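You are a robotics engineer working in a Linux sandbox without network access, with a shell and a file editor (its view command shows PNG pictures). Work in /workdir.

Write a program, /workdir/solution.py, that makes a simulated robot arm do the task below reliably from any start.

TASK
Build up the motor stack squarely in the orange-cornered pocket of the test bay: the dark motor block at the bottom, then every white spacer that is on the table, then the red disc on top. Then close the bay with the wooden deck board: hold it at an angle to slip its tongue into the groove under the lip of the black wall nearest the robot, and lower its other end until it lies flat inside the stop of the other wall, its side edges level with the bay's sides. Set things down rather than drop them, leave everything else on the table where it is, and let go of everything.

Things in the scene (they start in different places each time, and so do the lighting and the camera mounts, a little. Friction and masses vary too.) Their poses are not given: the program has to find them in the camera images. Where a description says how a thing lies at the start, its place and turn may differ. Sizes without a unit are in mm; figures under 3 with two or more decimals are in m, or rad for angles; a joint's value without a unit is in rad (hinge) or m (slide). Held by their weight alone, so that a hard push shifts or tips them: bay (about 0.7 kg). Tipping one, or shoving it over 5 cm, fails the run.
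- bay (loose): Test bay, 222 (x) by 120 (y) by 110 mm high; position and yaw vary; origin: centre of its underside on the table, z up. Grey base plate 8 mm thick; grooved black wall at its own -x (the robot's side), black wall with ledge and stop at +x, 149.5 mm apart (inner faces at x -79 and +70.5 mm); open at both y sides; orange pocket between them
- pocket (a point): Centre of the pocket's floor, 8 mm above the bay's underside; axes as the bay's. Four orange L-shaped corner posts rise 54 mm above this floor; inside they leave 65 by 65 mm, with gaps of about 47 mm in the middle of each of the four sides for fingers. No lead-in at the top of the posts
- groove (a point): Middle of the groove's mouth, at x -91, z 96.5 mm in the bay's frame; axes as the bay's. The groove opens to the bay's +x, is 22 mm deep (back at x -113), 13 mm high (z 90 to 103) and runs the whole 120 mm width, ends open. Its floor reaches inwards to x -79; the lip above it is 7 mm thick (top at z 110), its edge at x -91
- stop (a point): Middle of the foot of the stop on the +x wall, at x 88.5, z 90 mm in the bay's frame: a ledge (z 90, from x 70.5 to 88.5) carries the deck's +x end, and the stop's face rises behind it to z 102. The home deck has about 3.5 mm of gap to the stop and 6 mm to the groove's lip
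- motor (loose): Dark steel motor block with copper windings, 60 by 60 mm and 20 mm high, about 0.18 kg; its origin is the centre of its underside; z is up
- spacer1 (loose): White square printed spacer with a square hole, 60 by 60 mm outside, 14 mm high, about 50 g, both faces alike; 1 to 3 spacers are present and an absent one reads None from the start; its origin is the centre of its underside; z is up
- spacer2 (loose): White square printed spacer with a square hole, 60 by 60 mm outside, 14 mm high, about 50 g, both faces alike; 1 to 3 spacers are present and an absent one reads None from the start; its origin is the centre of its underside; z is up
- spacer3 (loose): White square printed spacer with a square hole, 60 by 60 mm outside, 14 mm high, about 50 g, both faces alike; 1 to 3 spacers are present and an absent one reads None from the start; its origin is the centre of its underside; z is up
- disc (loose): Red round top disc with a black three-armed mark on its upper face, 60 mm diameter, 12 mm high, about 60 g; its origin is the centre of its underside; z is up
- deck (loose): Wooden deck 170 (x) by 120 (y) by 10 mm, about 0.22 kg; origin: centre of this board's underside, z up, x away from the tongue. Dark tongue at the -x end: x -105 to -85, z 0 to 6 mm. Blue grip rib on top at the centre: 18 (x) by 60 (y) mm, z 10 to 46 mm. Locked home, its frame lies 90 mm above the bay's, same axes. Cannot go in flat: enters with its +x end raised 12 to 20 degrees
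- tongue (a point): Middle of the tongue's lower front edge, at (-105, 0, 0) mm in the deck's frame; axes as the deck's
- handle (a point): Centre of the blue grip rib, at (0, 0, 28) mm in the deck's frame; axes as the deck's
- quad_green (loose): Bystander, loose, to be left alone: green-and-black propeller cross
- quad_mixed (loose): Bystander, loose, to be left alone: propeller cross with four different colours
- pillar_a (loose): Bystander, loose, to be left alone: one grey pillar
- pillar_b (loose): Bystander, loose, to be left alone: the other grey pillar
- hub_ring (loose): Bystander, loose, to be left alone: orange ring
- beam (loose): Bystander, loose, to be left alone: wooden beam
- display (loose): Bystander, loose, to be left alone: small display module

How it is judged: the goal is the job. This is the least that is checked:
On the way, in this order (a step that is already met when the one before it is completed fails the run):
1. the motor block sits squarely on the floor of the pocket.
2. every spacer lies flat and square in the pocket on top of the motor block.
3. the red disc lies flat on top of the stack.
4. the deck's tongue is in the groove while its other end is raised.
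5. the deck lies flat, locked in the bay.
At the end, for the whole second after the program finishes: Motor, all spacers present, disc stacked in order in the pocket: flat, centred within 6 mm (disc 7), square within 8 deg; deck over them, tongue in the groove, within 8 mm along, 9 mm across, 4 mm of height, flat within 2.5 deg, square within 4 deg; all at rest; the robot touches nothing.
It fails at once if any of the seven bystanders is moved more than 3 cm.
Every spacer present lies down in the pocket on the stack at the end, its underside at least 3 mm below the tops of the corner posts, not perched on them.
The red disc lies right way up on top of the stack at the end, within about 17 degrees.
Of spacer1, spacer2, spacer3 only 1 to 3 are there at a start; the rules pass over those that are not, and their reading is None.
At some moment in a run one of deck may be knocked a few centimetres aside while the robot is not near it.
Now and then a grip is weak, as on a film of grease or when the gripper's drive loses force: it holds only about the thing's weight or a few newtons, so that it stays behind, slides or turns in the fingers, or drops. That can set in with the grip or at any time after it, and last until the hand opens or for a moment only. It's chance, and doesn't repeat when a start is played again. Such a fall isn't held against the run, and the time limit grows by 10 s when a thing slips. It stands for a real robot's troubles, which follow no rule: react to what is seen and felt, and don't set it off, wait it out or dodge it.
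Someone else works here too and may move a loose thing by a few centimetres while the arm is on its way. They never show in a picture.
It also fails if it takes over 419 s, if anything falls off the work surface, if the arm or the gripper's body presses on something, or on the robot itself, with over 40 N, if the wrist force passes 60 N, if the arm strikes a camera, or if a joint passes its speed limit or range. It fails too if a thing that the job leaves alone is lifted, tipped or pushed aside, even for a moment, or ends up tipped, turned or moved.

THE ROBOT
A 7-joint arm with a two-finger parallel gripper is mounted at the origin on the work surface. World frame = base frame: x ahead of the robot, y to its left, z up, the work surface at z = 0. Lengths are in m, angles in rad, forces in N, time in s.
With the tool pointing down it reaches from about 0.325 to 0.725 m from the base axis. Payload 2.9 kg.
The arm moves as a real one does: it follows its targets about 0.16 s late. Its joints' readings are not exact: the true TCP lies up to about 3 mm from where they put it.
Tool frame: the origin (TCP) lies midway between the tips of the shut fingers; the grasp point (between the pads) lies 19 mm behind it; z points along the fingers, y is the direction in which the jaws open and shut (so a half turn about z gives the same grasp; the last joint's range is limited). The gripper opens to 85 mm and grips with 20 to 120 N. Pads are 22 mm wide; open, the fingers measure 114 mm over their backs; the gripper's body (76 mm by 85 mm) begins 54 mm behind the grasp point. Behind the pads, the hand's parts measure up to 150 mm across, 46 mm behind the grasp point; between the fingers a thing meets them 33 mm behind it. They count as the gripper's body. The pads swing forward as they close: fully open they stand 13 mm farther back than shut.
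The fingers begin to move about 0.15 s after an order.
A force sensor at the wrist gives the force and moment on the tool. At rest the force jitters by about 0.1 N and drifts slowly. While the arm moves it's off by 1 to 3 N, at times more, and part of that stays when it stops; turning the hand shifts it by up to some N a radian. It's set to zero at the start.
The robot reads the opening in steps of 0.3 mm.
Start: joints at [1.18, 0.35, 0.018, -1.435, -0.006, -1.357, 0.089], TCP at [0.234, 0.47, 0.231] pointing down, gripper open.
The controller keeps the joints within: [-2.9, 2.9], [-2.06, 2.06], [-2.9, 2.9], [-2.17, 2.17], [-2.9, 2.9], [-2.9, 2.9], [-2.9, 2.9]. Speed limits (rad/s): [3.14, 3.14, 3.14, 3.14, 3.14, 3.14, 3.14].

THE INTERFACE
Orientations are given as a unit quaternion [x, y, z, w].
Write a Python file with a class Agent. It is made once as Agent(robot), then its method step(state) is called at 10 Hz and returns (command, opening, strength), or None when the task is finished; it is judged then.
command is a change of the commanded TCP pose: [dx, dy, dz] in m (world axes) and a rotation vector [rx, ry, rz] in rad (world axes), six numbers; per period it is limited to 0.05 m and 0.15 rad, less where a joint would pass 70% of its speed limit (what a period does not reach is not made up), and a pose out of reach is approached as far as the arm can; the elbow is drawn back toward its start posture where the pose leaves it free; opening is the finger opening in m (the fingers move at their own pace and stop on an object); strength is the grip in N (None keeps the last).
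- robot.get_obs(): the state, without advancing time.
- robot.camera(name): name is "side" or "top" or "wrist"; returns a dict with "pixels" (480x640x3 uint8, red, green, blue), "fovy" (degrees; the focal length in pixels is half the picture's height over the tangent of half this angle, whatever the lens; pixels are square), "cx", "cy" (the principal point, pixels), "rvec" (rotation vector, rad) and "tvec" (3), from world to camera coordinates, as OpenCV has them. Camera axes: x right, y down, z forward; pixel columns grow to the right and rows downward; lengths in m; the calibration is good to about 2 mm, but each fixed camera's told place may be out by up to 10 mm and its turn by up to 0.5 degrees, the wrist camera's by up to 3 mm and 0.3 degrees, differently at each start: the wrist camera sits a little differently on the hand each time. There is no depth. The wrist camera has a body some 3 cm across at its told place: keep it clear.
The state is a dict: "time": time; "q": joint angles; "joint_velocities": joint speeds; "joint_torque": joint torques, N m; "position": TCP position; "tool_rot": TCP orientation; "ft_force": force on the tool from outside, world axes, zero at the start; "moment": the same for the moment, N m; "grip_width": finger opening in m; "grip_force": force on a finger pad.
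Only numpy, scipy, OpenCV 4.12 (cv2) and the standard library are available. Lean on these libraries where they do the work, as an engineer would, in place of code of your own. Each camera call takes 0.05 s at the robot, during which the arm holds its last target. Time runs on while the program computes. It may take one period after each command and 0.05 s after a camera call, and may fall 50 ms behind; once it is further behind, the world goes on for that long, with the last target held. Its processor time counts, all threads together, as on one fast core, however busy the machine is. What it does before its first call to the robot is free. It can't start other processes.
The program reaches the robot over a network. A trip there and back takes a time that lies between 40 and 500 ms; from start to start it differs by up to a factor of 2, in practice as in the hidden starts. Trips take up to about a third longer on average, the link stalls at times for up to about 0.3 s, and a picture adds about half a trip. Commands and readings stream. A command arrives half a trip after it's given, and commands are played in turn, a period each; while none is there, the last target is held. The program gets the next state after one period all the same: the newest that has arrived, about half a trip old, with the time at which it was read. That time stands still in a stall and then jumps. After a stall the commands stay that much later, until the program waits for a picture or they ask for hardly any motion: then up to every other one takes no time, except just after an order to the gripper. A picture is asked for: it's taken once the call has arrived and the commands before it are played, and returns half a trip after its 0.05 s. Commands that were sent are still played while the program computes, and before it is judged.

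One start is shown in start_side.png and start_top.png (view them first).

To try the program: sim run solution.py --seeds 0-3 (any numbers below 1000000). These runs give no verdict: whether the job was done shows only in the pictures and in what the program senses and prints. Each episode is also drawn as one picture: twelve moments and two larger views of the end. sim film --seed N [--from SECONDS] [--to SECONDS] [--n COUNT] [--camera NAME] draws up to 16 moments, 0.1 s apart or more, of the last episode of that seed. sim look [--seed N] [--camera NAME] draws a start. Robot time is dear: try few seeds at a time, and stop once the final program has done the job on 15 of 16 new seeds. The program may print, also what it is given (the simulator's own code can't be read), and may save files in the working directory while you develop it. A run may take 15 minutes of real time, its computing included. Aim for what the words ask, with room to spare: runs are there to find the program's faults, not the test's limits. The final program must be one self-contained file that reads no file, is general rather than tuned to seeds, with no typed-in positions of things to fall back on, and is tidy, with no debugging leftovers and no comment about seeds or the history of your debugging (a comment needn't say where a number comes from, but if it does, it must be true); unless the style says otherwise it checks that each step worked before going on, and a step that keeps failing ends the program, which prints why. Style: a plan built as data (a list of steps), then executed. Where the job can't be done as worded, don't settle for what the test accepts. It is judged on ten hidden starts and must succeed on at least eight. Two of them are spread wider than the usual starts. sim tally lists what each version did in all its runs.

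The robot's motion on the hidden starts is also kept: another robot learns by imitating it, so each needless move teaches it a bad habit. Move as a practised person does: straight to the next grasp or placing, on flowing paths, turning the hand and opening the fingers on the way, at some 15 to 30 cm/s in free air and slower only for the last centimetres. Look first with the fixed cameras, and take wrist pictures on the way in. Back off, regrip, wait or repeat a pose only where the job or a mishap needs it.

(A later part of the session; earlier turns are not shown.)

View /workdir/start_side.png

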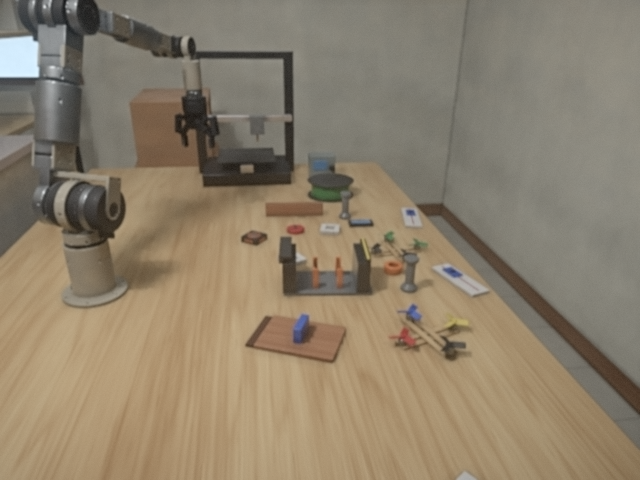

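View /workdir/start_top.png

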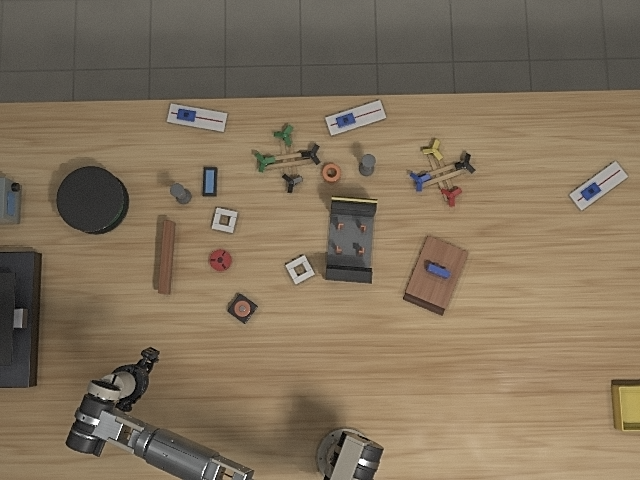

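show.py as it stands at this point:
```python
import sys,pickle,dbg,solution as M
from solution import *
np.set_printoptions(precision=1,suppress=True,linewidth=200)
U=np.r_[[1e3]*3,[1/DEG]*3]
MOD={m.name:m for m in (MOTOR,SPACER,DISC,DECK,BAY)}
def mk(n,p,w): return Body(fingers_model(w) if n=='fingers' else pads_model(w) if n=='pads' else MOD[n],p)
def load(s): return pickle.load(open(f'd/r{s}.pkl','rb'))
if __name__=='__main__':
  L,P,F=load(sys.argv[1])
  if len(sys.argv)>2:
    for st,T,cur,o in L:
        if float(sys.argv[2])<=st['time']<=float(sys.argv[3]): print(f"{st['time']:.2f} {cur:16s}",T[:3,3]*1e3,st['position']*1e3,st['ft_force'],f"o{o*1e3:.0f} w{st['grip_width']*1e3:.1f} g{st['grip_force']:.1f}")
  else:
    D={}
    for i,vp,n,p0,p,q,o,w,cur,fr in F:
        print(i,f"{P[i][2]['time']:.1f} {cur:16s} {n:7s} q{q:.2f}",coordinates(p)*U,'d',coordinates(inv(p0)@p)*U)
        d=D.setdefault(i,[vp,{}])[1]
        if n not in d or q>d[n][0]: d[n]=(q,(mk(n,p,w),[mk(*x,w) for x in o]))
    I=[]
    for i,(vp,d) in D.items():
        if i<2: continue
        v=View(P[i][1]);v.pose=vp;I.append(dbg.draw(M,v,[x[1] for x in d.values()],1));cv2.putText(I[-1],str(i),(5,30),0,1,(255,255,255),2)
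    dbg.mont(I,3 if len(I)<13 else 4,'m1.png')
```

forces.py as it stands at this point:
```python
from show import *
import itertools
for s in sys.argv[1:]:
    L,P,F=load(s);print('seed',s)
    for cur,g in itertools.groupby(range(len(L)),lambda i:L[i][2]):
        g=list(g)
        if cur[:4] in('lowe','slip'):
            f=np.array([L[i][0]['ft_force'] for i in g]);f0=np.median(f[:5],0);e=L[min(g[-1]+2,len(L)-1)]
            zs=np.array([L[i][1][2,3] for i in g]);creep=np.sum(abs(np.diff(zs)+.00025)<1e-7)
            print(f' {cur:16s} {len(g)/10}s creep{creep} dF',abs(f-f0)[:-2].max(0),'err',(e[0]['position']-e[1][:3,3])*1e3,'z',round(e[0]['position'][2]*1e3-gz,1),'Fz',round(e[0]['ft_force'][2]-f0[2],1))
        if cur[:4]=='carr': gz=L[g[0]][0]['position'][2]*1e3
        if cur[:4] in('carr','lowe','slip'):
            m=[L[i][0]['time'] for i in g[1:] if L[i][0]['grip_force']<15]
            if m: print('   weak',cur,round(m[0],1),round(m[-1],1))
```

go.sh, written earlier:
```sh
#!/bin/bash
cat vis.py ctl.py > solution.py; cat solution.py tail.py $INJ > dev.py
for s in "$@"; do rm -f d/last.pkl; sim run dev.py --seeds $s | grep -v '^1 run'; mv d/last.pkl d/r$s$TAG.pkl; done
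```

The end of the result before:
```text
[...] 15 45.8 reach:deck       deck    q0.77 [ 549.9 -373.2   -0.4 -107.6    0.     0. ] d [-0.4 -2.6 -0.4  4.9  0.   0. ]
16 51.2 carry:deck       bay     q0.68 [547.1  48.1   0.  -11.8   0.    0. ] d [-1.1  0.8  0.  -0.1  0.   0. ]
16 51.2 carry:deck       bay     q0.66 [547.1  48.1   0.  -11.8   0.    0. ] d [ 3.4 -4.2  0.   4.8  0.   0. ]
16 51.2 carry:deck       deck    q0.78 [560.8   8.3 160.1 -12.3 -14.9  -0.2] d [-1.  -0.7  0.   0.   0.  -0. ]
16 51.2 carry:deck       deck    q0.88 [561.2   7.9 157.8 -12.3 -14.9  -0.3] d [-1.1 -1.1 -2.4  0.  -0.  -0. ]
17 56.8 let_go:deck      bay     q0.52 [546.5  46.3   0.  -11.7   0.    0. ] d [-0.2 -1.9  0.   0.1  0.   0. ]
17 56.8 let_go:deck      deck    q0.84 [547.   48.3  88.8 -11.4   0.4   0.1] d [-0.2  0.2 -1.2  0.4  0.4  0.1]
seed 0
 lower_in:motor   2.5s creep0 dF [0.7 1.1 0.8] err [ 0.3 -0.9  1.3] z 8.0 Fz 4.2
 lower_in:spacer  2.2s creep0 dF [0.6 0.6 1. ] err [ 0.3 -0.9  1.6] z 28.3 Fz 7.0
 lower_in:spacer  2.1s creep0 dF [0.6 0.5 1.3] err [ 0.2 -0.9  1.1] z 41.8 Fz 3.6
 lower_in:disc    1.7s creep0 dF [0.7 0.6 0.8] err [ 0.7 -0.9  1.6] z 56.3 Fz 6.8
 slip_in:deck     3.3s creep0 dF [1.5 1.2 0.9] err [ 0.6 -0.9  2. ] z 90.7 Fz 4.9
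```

```bash
cd /workdir; python3 show.py 0 51.2 56; sim film --seed 0 --from 52 --to 55.5 --n 12 --camera side
```

View /workdir/pics/film_7_0.png

```text
51.48 slip_in:deck     [558.1  15.1 174.4] [557.8  11.9 175.6] [-0.2  0.4 -2.4] o0 w17.2 g51.6
51.59 slip_in:deck     [559.   19.1 172.6] [557.8  11.9 175.6] [-0.   0.3 -2.2] o0 w17.2 g51.6
51.68 slip_in:deck     [560.3  25.4 169.8] [557.7  11.9 175.6] [-0.2  0.3 -2.1] o0 w17.2 g51.6
51.80 slip_in:deck     [562.   33.  165.9] [557.3  12.3 175.6] [-0.1  0.  -2.2] o0 w17.2 g51.6
51.89 slip_in:deck     [563.2  39.7 161. ] [557.1  13.  175.7] [-0.4  0.1 -2.3] o0 w17.2 g51.6
51.98 slip_in:deck     [563.6  44.  155.5] [557.1  14.5 175. ] [-0.4 -0.  -1.8] o0 w17.2 g51.6
52.07 slip_in:deck     [563.4  45.7 149.9] [557.4  16.9 172.3] [-0.4  0.1 -2.5] o0 w17.2 g51.6
52.19 slip_in:deck     [562.8  46.2 144.8] [559.5  22.7 168.4] [-0.2 -0.2 -2.4] o0 w17.2 g51.6
52.29 slip_in:deck     [561.6  46.4 140.6] [561.5  30.5 164.6] [-0.2 -0.3 -1.8] o0 w17.2 g51.6
52.40 slip_in:deck     [559.7  46.8 137.7] [563.4  41.5 159.8] [ 0.1  0.1 -2.2] o0 w17.2 g51.6
52.48 slip_in:deck     [557.2  47.3 136.3] [564.9  49.1 156.8] [-0.5  1.5 -2. ] o0 w17.2 g51.6
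52.56 slip_in:deck     [554.7  47.8 135.7] [566.   49.8 153.9] [ 0.6 -0.1 -1.4] o0 w17.2 g51.6
52.70 slip_in:deck     [552.4  48.3 135.3] [563.8  46.6 145.7] [-0.   0.3 -2.4] o0 w17.2 g51.6
52.79 slip_in:deck     [549.9  48.8 134.9] [562.2  45.3 141.8] [ 0.2  0.4 -2.5] o0 w17.2 g51.6
52.89 slip_in:deck     [547.5  49.3 134.1] [560.3  44.2 139.2] [-0.1 -0.1 -1.7] o0 w17.2 g51.6
53.00 slip_in:deck     [545.8  49.7 132.8] [557.7  44.1 136.5] [-0.2  0.2 -1.8] o0 w17.2 g51.5
53.08 slip_in:deck     [545.   49.9 131. ] [555.5  44.6 134.7] [-0.5  0.2 -1.9] o0 w17.2 g51.5
53.17 slip_in:deck     [544.9  49.9 128.9] [552.6  45.9 132.7] [ 0.1  0.2 -1.7] o0 w17.2 g51.5
53.29 slip_in:deck     [545.   49.9 126.7] [549.9  47.4 132.9] [-0.  -0.1 -2.3] o0 w17.2 g51.5
53.38 slip_in:deck     [545.2  49.8 124.5] [548.7  48.7 133. ] [-0.2  0.4 -1.9] o0 w17.2 g51.5
53.49 slip_in:deck     [545.4  49.8 122.1] [544.4  49.7 131.7] [-1.6 -0.1 -2.6] o0 w17.2 g51.6
53.60 slip_in:deck     [545.7  49.7 119.6] [543.9  51.6 131.8] [-0.3  0.2 -2.5] o0 w17.2 g51.5
53.68 slip_in:deck     [546.   49.7 117.1] [544.2  53.  130.3] [-0.   1.5 -2.1] o0 w17.2 g51.6
53.74 slip_in:deck     [546.4  49.6 114.7] [544.5  51.4 128.9] [-0.4  0.1 -1.8] o0 w17.2 g51.6
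53.89 slip_in:deck     [546.8  49.5 112.4] [545.1  48.3 125. ] [-0.1 -0.1 -1.9] o0 w17.2 g51.6
53.98 slip_in:deck     [547.2  49.4 110.2] [545.6  47.6 122.5] [-0.3  0.1 -2.4] o0 w17.2 g51.6
54.07 slip_in:deck     [547.5  49.4 108.2] [545.9  47.5 120.3] [-0.2  0.  -1.5] o0 w17.2 g51.6
54.19 slip_in:deck     [547.7  49.3 106.6] [546.4  47.9 117.2] [-0.4  0.1 -1.7] o0 w17.2 g51.6
54.30 slip_in:deck     [547.8  49.3 105.4] [546.8  48.1 114.6] [ 0.1  0.3 -1.8] o0 w17.2 g51.6
54.38 slip_in:deck     [547.8  49.3 104.7] [547.   48.2 112.9] [-0.   0.6 -2.4] o0 w17.2 g51.6
54.50 slip_in:deck     [547.8  49.3 104.4] [547.5  48.3 110.2] [-0.   0.3 -2.2] o0 w17.2 g51.6
54.59 slip_in:deck     [547.8  49.3 104.4] [547.8  48.3 108.6] [-0.3 -0.  -0.6] o0 w17.2 g51.7
54.69 let_go:deck      [547.8  49.3 104.4] [548.1  48.2 107.3] [-0.3  0.3  1. ] o50 w17.2 g51.9
54.79 let_go:deck      [547.8  49.3 104.4] [548.4  48.4 106.4] [-0.2  0.1  2.8] o50 w17.2 g52.2
54.90 let_go:deck      [547.8  49.3 104.4] [548.5  48.5 106.1] [-2.2  0.8  7. ] o50 w17.2 g52.9
55.00 let_go:deck      [547.8  49.3 105.1] [548.6  48.5 106. ] [-2.5  0.3  7.3] o50 w17.2 g52.9
55.07 let_go:deck      [547.8  49.3 106.9] [548.7  48.5 106. ] [-2.6  0.3  7.4] o50 w17.2 g52.9
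55.20 let_go:deck      [547.8  49.3 111.1] [548.2  48.3 104.9] [-0.1  0.2  0.2] o50 w33.0 g0.0
55.29 let_go:deck      [547.8  49.3 118. ] [547.9  48.1 104.5] [-0.2  0.2  0. ] o50 w46.6 g0.0
55.38 let_go:deck      [547.8  49.3 127.7] [547.9  48.2 104.6] [-0.1  0.4  0. ] o50 w49.9 g0.0
55.44 let_go:deck      [547.8  49.3 140.2] [548.3  48.4 105.1] [0.  0.3 0.1] o50 w49.9 g0.0
55.58 let_go:deck      [547.8  49.3 154.4] [547.9  48.5 106.4] [-0.   0.1 -0.3] o50 w49.9 g0.0
55.66 let_go:deck      [547.8  49.3 168.7] [547.5  48.5 108. ] [ 0.1 -0.1 -0.5] o50 w49.9 g0.0
55.77 let_go:deck      [547.8  49.3 181.1] [547.4  48.4 115. ] [-0.1  0.5 -0.5] o50 w49.9 g0.0
55.88 let_go:deck      [547.8  49.3 190.9] [547.9  48.5 127.4] [-0.2  0.5 -0.6] o50 w49.9 g0.0
56.00 let_go:deck      [547.8  49.3 197.7] [548.2  48.5 142.6] [-0.1  0.1  0.3] o50 w49.9 g0.0
picture: /workdir/pics/part_0_0.png
```

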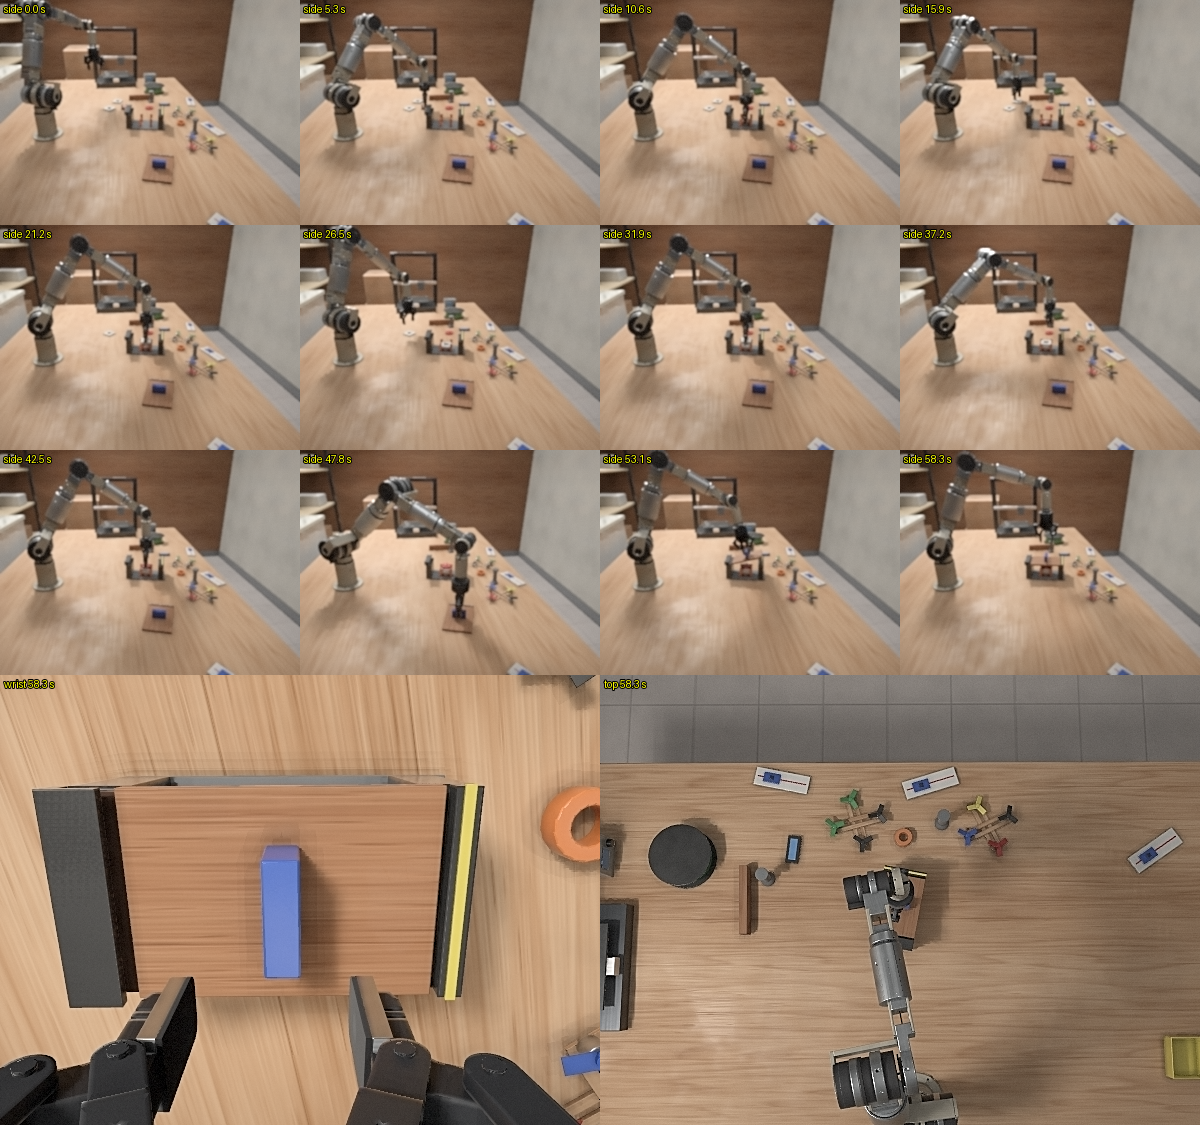

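```bash
cd /workdir; cat >> forces.py <<'E'
    Q={}
    for i,vp,n,p0,p,q,o,w,cur,fr in F:
        k=cur.split(':')
        if n=='bay' or k[-1]==n: d=Q.setdefault(k[0][:3]+'.'+n[:3],{});d[i]=max(d.get(i,0),q)
    print('  Q',' '.join(f'{k}={min(v.values()):.2f}' for k,v in Q.items()))
    print('  inhand',[list(map(float,(coordinates(inv(f[3])@f[4])*U)[[0,1,2,4]].round(1))) for f in F if f[8][:3]=='car' and f[9][0]==.005])
    print('  end',[list(map(float,(coordinates(inv(f[3])@f[4])*U)[:5].round(1))) for f in F if f[8][:3]=='let'])
    B=[f for f in F if f[8]=='carry:deck']
    if B:
        B=[f for f in B if f[0]==B[-1][0]];bay=max([f for f in B if f[2]=='bay'],key=lambda f:f[5])[4];d=[f for f in B if f[2]=='deck']
        if not d: continue
        d=d[0];G=inv(d[6][0][1])@d[4];o=[]
        for st,T,cur,_ in L:
            if cur=='slip_in:deck' and st['time']>P[d[0]][2]['time']:
                c=coordinates(inv(bay)@Arm(st).hand@G@pose(-.105))*U
                if c[2]<112:o.append(f'{-c[0]:.0f}/{c[2]:.1f}/{-c[4]:.0f}')
        print('  tongue',*o[::2])
E
./go.sh 1 2 5 9 | cut -c1-200; python3 forces.py 0 1 2 5 9
```

```text
seed 1: ran (97.02 s, 2.77 s of it while the program computed)
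  peaks (forces smoothed over 0.04 s; joint_speed as a share of its limit): {'wrist_N': 21.11, 'joint_speed': 0.17}; upsets: ['deck knocked at 39.8 s']
  printed:
    Mishap at 21.8 s in carry (spacer): it has slid or turned in the fingers
    Mishap at 40.2 s in carry (spacer): it has slid or turned in the fingers
    Mishap at 58.6 s in carry (spacer): it has slid or turned in the fingers
    Mishap at 76.8 s in carry (spacer): it has slid or turned in the fingers
    Mishap at 95.1 s in carry (spacer): it has slid or turned in the fingers
    Stopped: 5 tries failed, the last in carry (spacer): it has slid or turned in the fingers
seed 1 drawn, picture: /workdir/pics/film_8_1.png
seed 2: ran (61.65 s, 2.44 s of it while the program computed)
  peaks (forces smoothed over 0.04 s; joint_speed as a share of its limit): {'wrist_N': 18.95, 'joint_speed': 0.31}; upsets: ['motor was moved 19 mm at 2.7 s', 'deck knocked at 47.2 s']
  printed:
    Mishap at 37.5 s in carry (disc): it slipped out of the fingers
    Done: the stack is built and the deck is home.
seed 2 drawn, picture: /workdir/pics/film_9_2.png
seed 5: ran (75.08 s, 2.87 s of it while the program computed)
  peaks (forces smoothed over 0.04 s; joint_speed as a share of its limit): {'wrist_N': 19.88, 'joint_speed': 0.22}; upsets: ['deck knocked at 22.8 s']
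  printed:
    Done: the stack is built and the deck is home.
seed 5 drawn, picture: /workdir/pics/film_10_5.png
seed 9: ran (107.59 s, 4.86 s of it while the program computed)
  peaks (forces smoothed over 0.04 s; joint_speed as a share of its limit): {'wrist_N': 18.88, 'joint_speed': 0.34}; upsets: ['motor was moved 22 mm at 3.2 s', 'deck knocked at 46.0 s']
  printed:
    Mishap at 21.3 s in carry (spacer): it has slid or turned in the fingers
    Mishap at 39.1 s in carry (spacer): it has slid or turned in the fingers
    Done: the stack is built and the deck is home.
seed 9 drawn, picture: /workdir/pics/film_11_9.png
seed 0
 lower_in:motor   2.5s creep0 dF [0.7 1.1 0.8] err [ 0.3 -0.9  1.3] z 8.0 Fz 4.2
 lower_in:spacer  2.2s creep0 dF [0.6 0.6 1. ] err [ 0.3 -0.9  1.6] z 28.3 Fz 7.0
 lower_in:spacer  2.1s creep0 dF [0.6 0.5 1.3] err [ 0.2 -0.9  1.1] z 41.8 Fz 3.6
 lower_in:disc    1.7s creep0 dF [0.7 0.6 0.8] err [ 0.7 -0.9  1.6] z 56.3 Fz 6.8
 slip_in:deck     3.3s creep0 dF [1.5 1.2 0.9] err [ 0.6 -0.9  2. ] z 90.7 Fz 4.9
  Q rea.mot=0.83 car.bay=0.68 car.mot=0.96 let.mot=0.81 rea.spa=0.91 car.spa=0.71 let.spa=0.82 rea.dis=0.79 car.dis=0.81 let.dis=0.96 rea.dec=0.77 car.dec=0.88 let.bay=0.52 let.dec=0.84
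  inhand [[0.7, 0.9, -1.2, 0.3], [1.3, 1.0, -0.9, 0.1], [1.3, 0.9, -0.9, 0.8], [1.5, 0.8, -0.5, 0.7], [-1.1, -1.1, -2.4, -0.0]]
  end [[0.0, -0.5, -1.1, -0.2, -0.3], [0.1, -0.7, -0.7, 0.1, 0.0], [0.4, -0.7, -0.3, 0.4, 0.1], [0.7, -0.4, -0.6, -0.3, 0.3], [-0.2, -1.9, 0.0, 0.1, 0.0], [-0.2, 0.2, -1.2, 0.4, 0.4]]
  tongue 80/110.5/15 83/98.8/15 87/93.7/15 93/90.4/15 97/90.9/15 103/92.3/13 104/92.2/12 104/91.4/8 105/91.1/6 105/90.8/3 105/90.3/1
seed 1
 lower_in:motor   2.6s creep0 dF [0.6 0.6 1. ] err [ 0.7 -0.5  1.6] z 8.3 Fz 6.8
  Q rea.mot=0.86 car.bay=0.73 car.mot=0.95 let.mot=0.82 rea.spa=0.74 car.spa=0.76
  inhand [[0.2, 0.4, -1.3, 0.1], [0.5, 0.4, -0.9, 0.5], [2.5, 0.4, 4.2, -4.0], [0.5, 0.4, 1.1, 0.5], [0.0, 0.0, -0.2, 0.9], [-1.0, 0.3, -4.6, 0.2], [0.4, 0.4, -1.0, 0.5], [2.2, 0.4, 3.9, -3.7], [-1.3, 0.2, -4.6, -2.2], [0.0, 0.0, -0.2, 1.2], [1.8, 0.4, 2.9, 0.6], [0.4, 0.4, -1.2, 0.7], [1.8, 0.3, 2.8, 0.8], [1.9, 0.4, 0.5, 6.8], [0.0, 0.0, -0.2, 1.0], [0.5, 0.4, 0.6, 0.2], [0.3, 0.3, -1.3, 0.7], [2.1, 0.3, 3.7, -3.7], [1.6, 0.4, 2.4, 0.9], [0.0, 0.0, -0.2, 1.1], [-1.1, 0.4, -1.2, 1.6], [0.4, 0.4, -1.1, 0.7], [2.1, 0.3, 3.7, -3.5], [1.8, 0.4, 2.8, 0.7], [0.0, 0.0, -0.2, 1.1], [0.8, 0.4, 1.0, -0.2]]
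  end [[0.3, -0.4, -1.0, -0.7, -0.2]]
seed 2
 lower_in:motor   2.6s creep0 dF [0.5 0.6 0.8] err [ 0.3 -0.9  1.1] z 7.8 Fz 5.6
 lower_in:spacer  2.3s creep0 dF [0.5 0.6 0.5] err [ 0.6 -0.9  1.6] z 28.3 Fz 8.3
 lower_in:spacer  2.0s creep0 dF [0.7 0.4 1. ] err [ 0.3 -0.9  1.5] z 42.2 Fz 10.1
   weak carry:disc 36.9 37.4
 lower_in:disc    1.8s creep0 dF [0.6 0.5 0.6] err [ 0.5 -0.6  0.8] z 55.5 Fz 1.8
   weak lower_in:disc 43.6 45.1
 slip_in:deck     3.3s creep0 dF [0.9 2.4 1.1] err [ 0.4 -1.6  2.3] z 91.0 Fz 5.0
  Q rea.mot=0.86 car.bay=0.68 car.mot=0.95 let.mot=0.80 rea.spa=0.95 car.spa=0.77 let.spa=0.90 rea.dis=0.93 car.dis=0.84 let.dis=0.70 rea.dec=0.73 car.dec=0.85 let.bay=0.52 let.dec=0.87
  inhand [[1.0, -0.1, 0.3, -1.1], [0.9, -0.2, -0.6, 0.8], [0.5, -0.1, -0.3, -0.5], [2.1, -0.2, -0.3, -0.1], [-0.1, -0.5, -1.3, 0.0]]
  end [[1.5, -0.6, 0.1, 0.2, -1.9], [0.4, -0.4, -0.8, 0.1, 0.3], [0.4, -0.4, -0.9, 0.3, -0.1], [-0.1, -0.4, 0.2, -1.6, -0.1], [0.0, -0.3, 0.0, 0.0, 0.0], [1.1, -0.3, -0.7, 0.5, -0.1]]
  tongue 81/103.0/15 84/96.7/15 89/92.3/15 94/90.7/15 100/90.9/14 103/92.3/13 104/91.7/10 104/91.3/8 105/91.1/5 105/90.7/3
seed 5
 lower_in:motor   2.6s creep0 dF [1.2 0.8 0.8] err [ 0.3 -0.9  1.2] z 7.9 Fz 6.5
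 lower_in:spacer  2.3s creep0 dF [1.1 0.6 1.3] err [ 0.3 -0.9  1.1] z 27.8 Fz 6.9
 lower_in:spacer  2.0s creep0 dF [0.7 0.7 0.6] err [ 0.7 -1.   1.7] z 42.4 Fz 8.3
 lower_in:spacer  1.8s creep0 dF [0.7 0.8 0.8] err [ 0.3 -0.9  1.8] z 56.5 Fz 7.1
 lower_in:disc    1.6s creep0 dF [0.7 0.7 0.9] err [ 0.3 -0.8  1.6] z 70.3 Fz 8.0
 slip_in:deck     3.5s creep0 dF [0.7 1.2 0.9] err [ 0.3 -0.9  1.3] z 90.0 Fz 4.3
  Q rea.mot=0.87 car.bay=0.66 car.mot=0.95 let.mot=0.82 rea.spa=0.78 car.spa=0.65 let.spa=0.69 rea.dis=0.93 car.dis=0.81 let.dis=0.81 rea.dec=0.65 car.dec=0.59 let.bay=0.56 let.dec=0.75
  inhand [[-0.3, 0.6, -1.0, -0.3], [0.2, 0.5, -0.6, -0.1], [0.1, 0.5, -1.2, 0.9], [0.6, 0.6, -1.0, 0.5], [1.2, 0.4, -0.7, 0.7], [0.5, -0.6, -1.0, 0.0], [0.5, -0.6, -1.0, 0.0], [0.1, -0.5, 1.1, 0.0], [0.5, 0.7, 1.0, 0.0], [0.3, 1.2, 0.0, 0.0]]
  end [[0.9, -0.8, -0.6, 0.1, -0.3], [0.6, -0.6, -1.0, 0.4, -0.1], [0.9, -0.5, -0.4, 0.6, 0.2], [-0.1, -0.9, -0.9, 0.1, 0.1], [0.2, -0.7, -0.2, -1.0, 0.1], [0.4, 0.5, 0.0, 0.7, 0.0], [0.2, 0.2, -1.5, 0.1, 0.3]]
  tongue 82/107.8/15 83/100.9/15 87/94.7/15 93/90.8/15 97/91.6/15 103/92.8/13 104/92.4/11 105/91.6/8 105/91.4/5 105/91.1/3 105/90.5/1
seed 9
 lower_in:motor   2.6s creep0 dF [0.5 0.6 1. ] err [ 0.2 -0.9  1.2] z 7.9 Fz 9.4
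 lower_in:spacer  2.4s creep1 dF [0.5 0.8 0.7] err [ 0.2 -0.9  1.1] z 27.6 Fz 4.1
 lower_in:spacer  2.0s creep0 dF [0.9 1.  0.7] err [ 0.5 -1.   1.4] z 42.1 Fz 5.2
 lower_in:spacer  1.8s creep0 dF [0.9 0.5 0.7] err [ 0.4 -1.   1.4] z 56.1 Fz 6.1
 lower_in:disc    1.6s creep0 dF [0.4 1.3 0.4] err [ 0.3 -0.9  1.1] z 69.8 Fz 4.9
 slip_in:deck     3.5s creep0 dF [1.2 1.5 0.9] err [ 0.2 -1.1  1.3] z 90.0 Fz 4.3
  Q rea.mot=0.78 car.bay=0.50 car.mot=0.81 let.mot=0.74 rea.spa=0.71 car.spa=0.63 let.spa=0.65 rea.dis=0.60 car.dis=0.58 let.dis=0.54 rea.dec=0.62 car.dec=0.68 let.bay=0.44 let.dec=0.58
  inhand [[-1.1, 0.4, -0.4, -1.4], [-0.6, 0.3, -1.6, -10.4], [0.1, -0.0, -0.4, 0.5], [-0.2, 0.3, -0.7, 0.9], [2.6, 0.3, 3.8, -4.1], [-1.4, -1.0, -1.6, 2.3], [0.5, 0.3, 3.6, -11.5], [0.0, -0.0, 0.3, 1.8], [-0.5, 0.4, -1.2, -0.2], [2.4, 0.4, 3.3, -5.5], [-0.3, 0.4, -0.9, 5.5], [0.9, 0.3, 0.2, 0.3], [0.1, 0.3, -0.7, -0.1], [-0.0, 0.3, -1.0, 0.5], [0.9, 0.1, 0.7, 1.0], [0.8, 0.1, 0.6, 1.3], [2.1, 0.1, 2.8, -5.0], [2.8, 0.1, 5.2, -10.9], [-2.3, 0.1, -3.0, 6.6], [-0.6, 0.4, -0.6, 0.0]]
  end [[0.9, -1.0, -0.8, 0.3, -0.7], [0.7, -0.9, -0.4, 0.5, -0.1], [-0.0, -0.6, -0.8, 0.4, 0.1], [-0.3, -0.8, -0.6, -0.3, 0.3], [1.0, -0.7, 0.5, -0.7, -0.1], [0.1, -0.5, 0.0, 0.3, 0.0], [0.8, -0.6, -1.0, 0.3, -0.1]]
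  tongue 79/111.5/15 84/99.5/15 89/93.9/15 93/89.7/15 96/90.6/15 102/91.9/14 103/92.0/11 104/91.5/10 105/91.2/7 105/90.9/5 105/90.6/2 105/89.8/1
```

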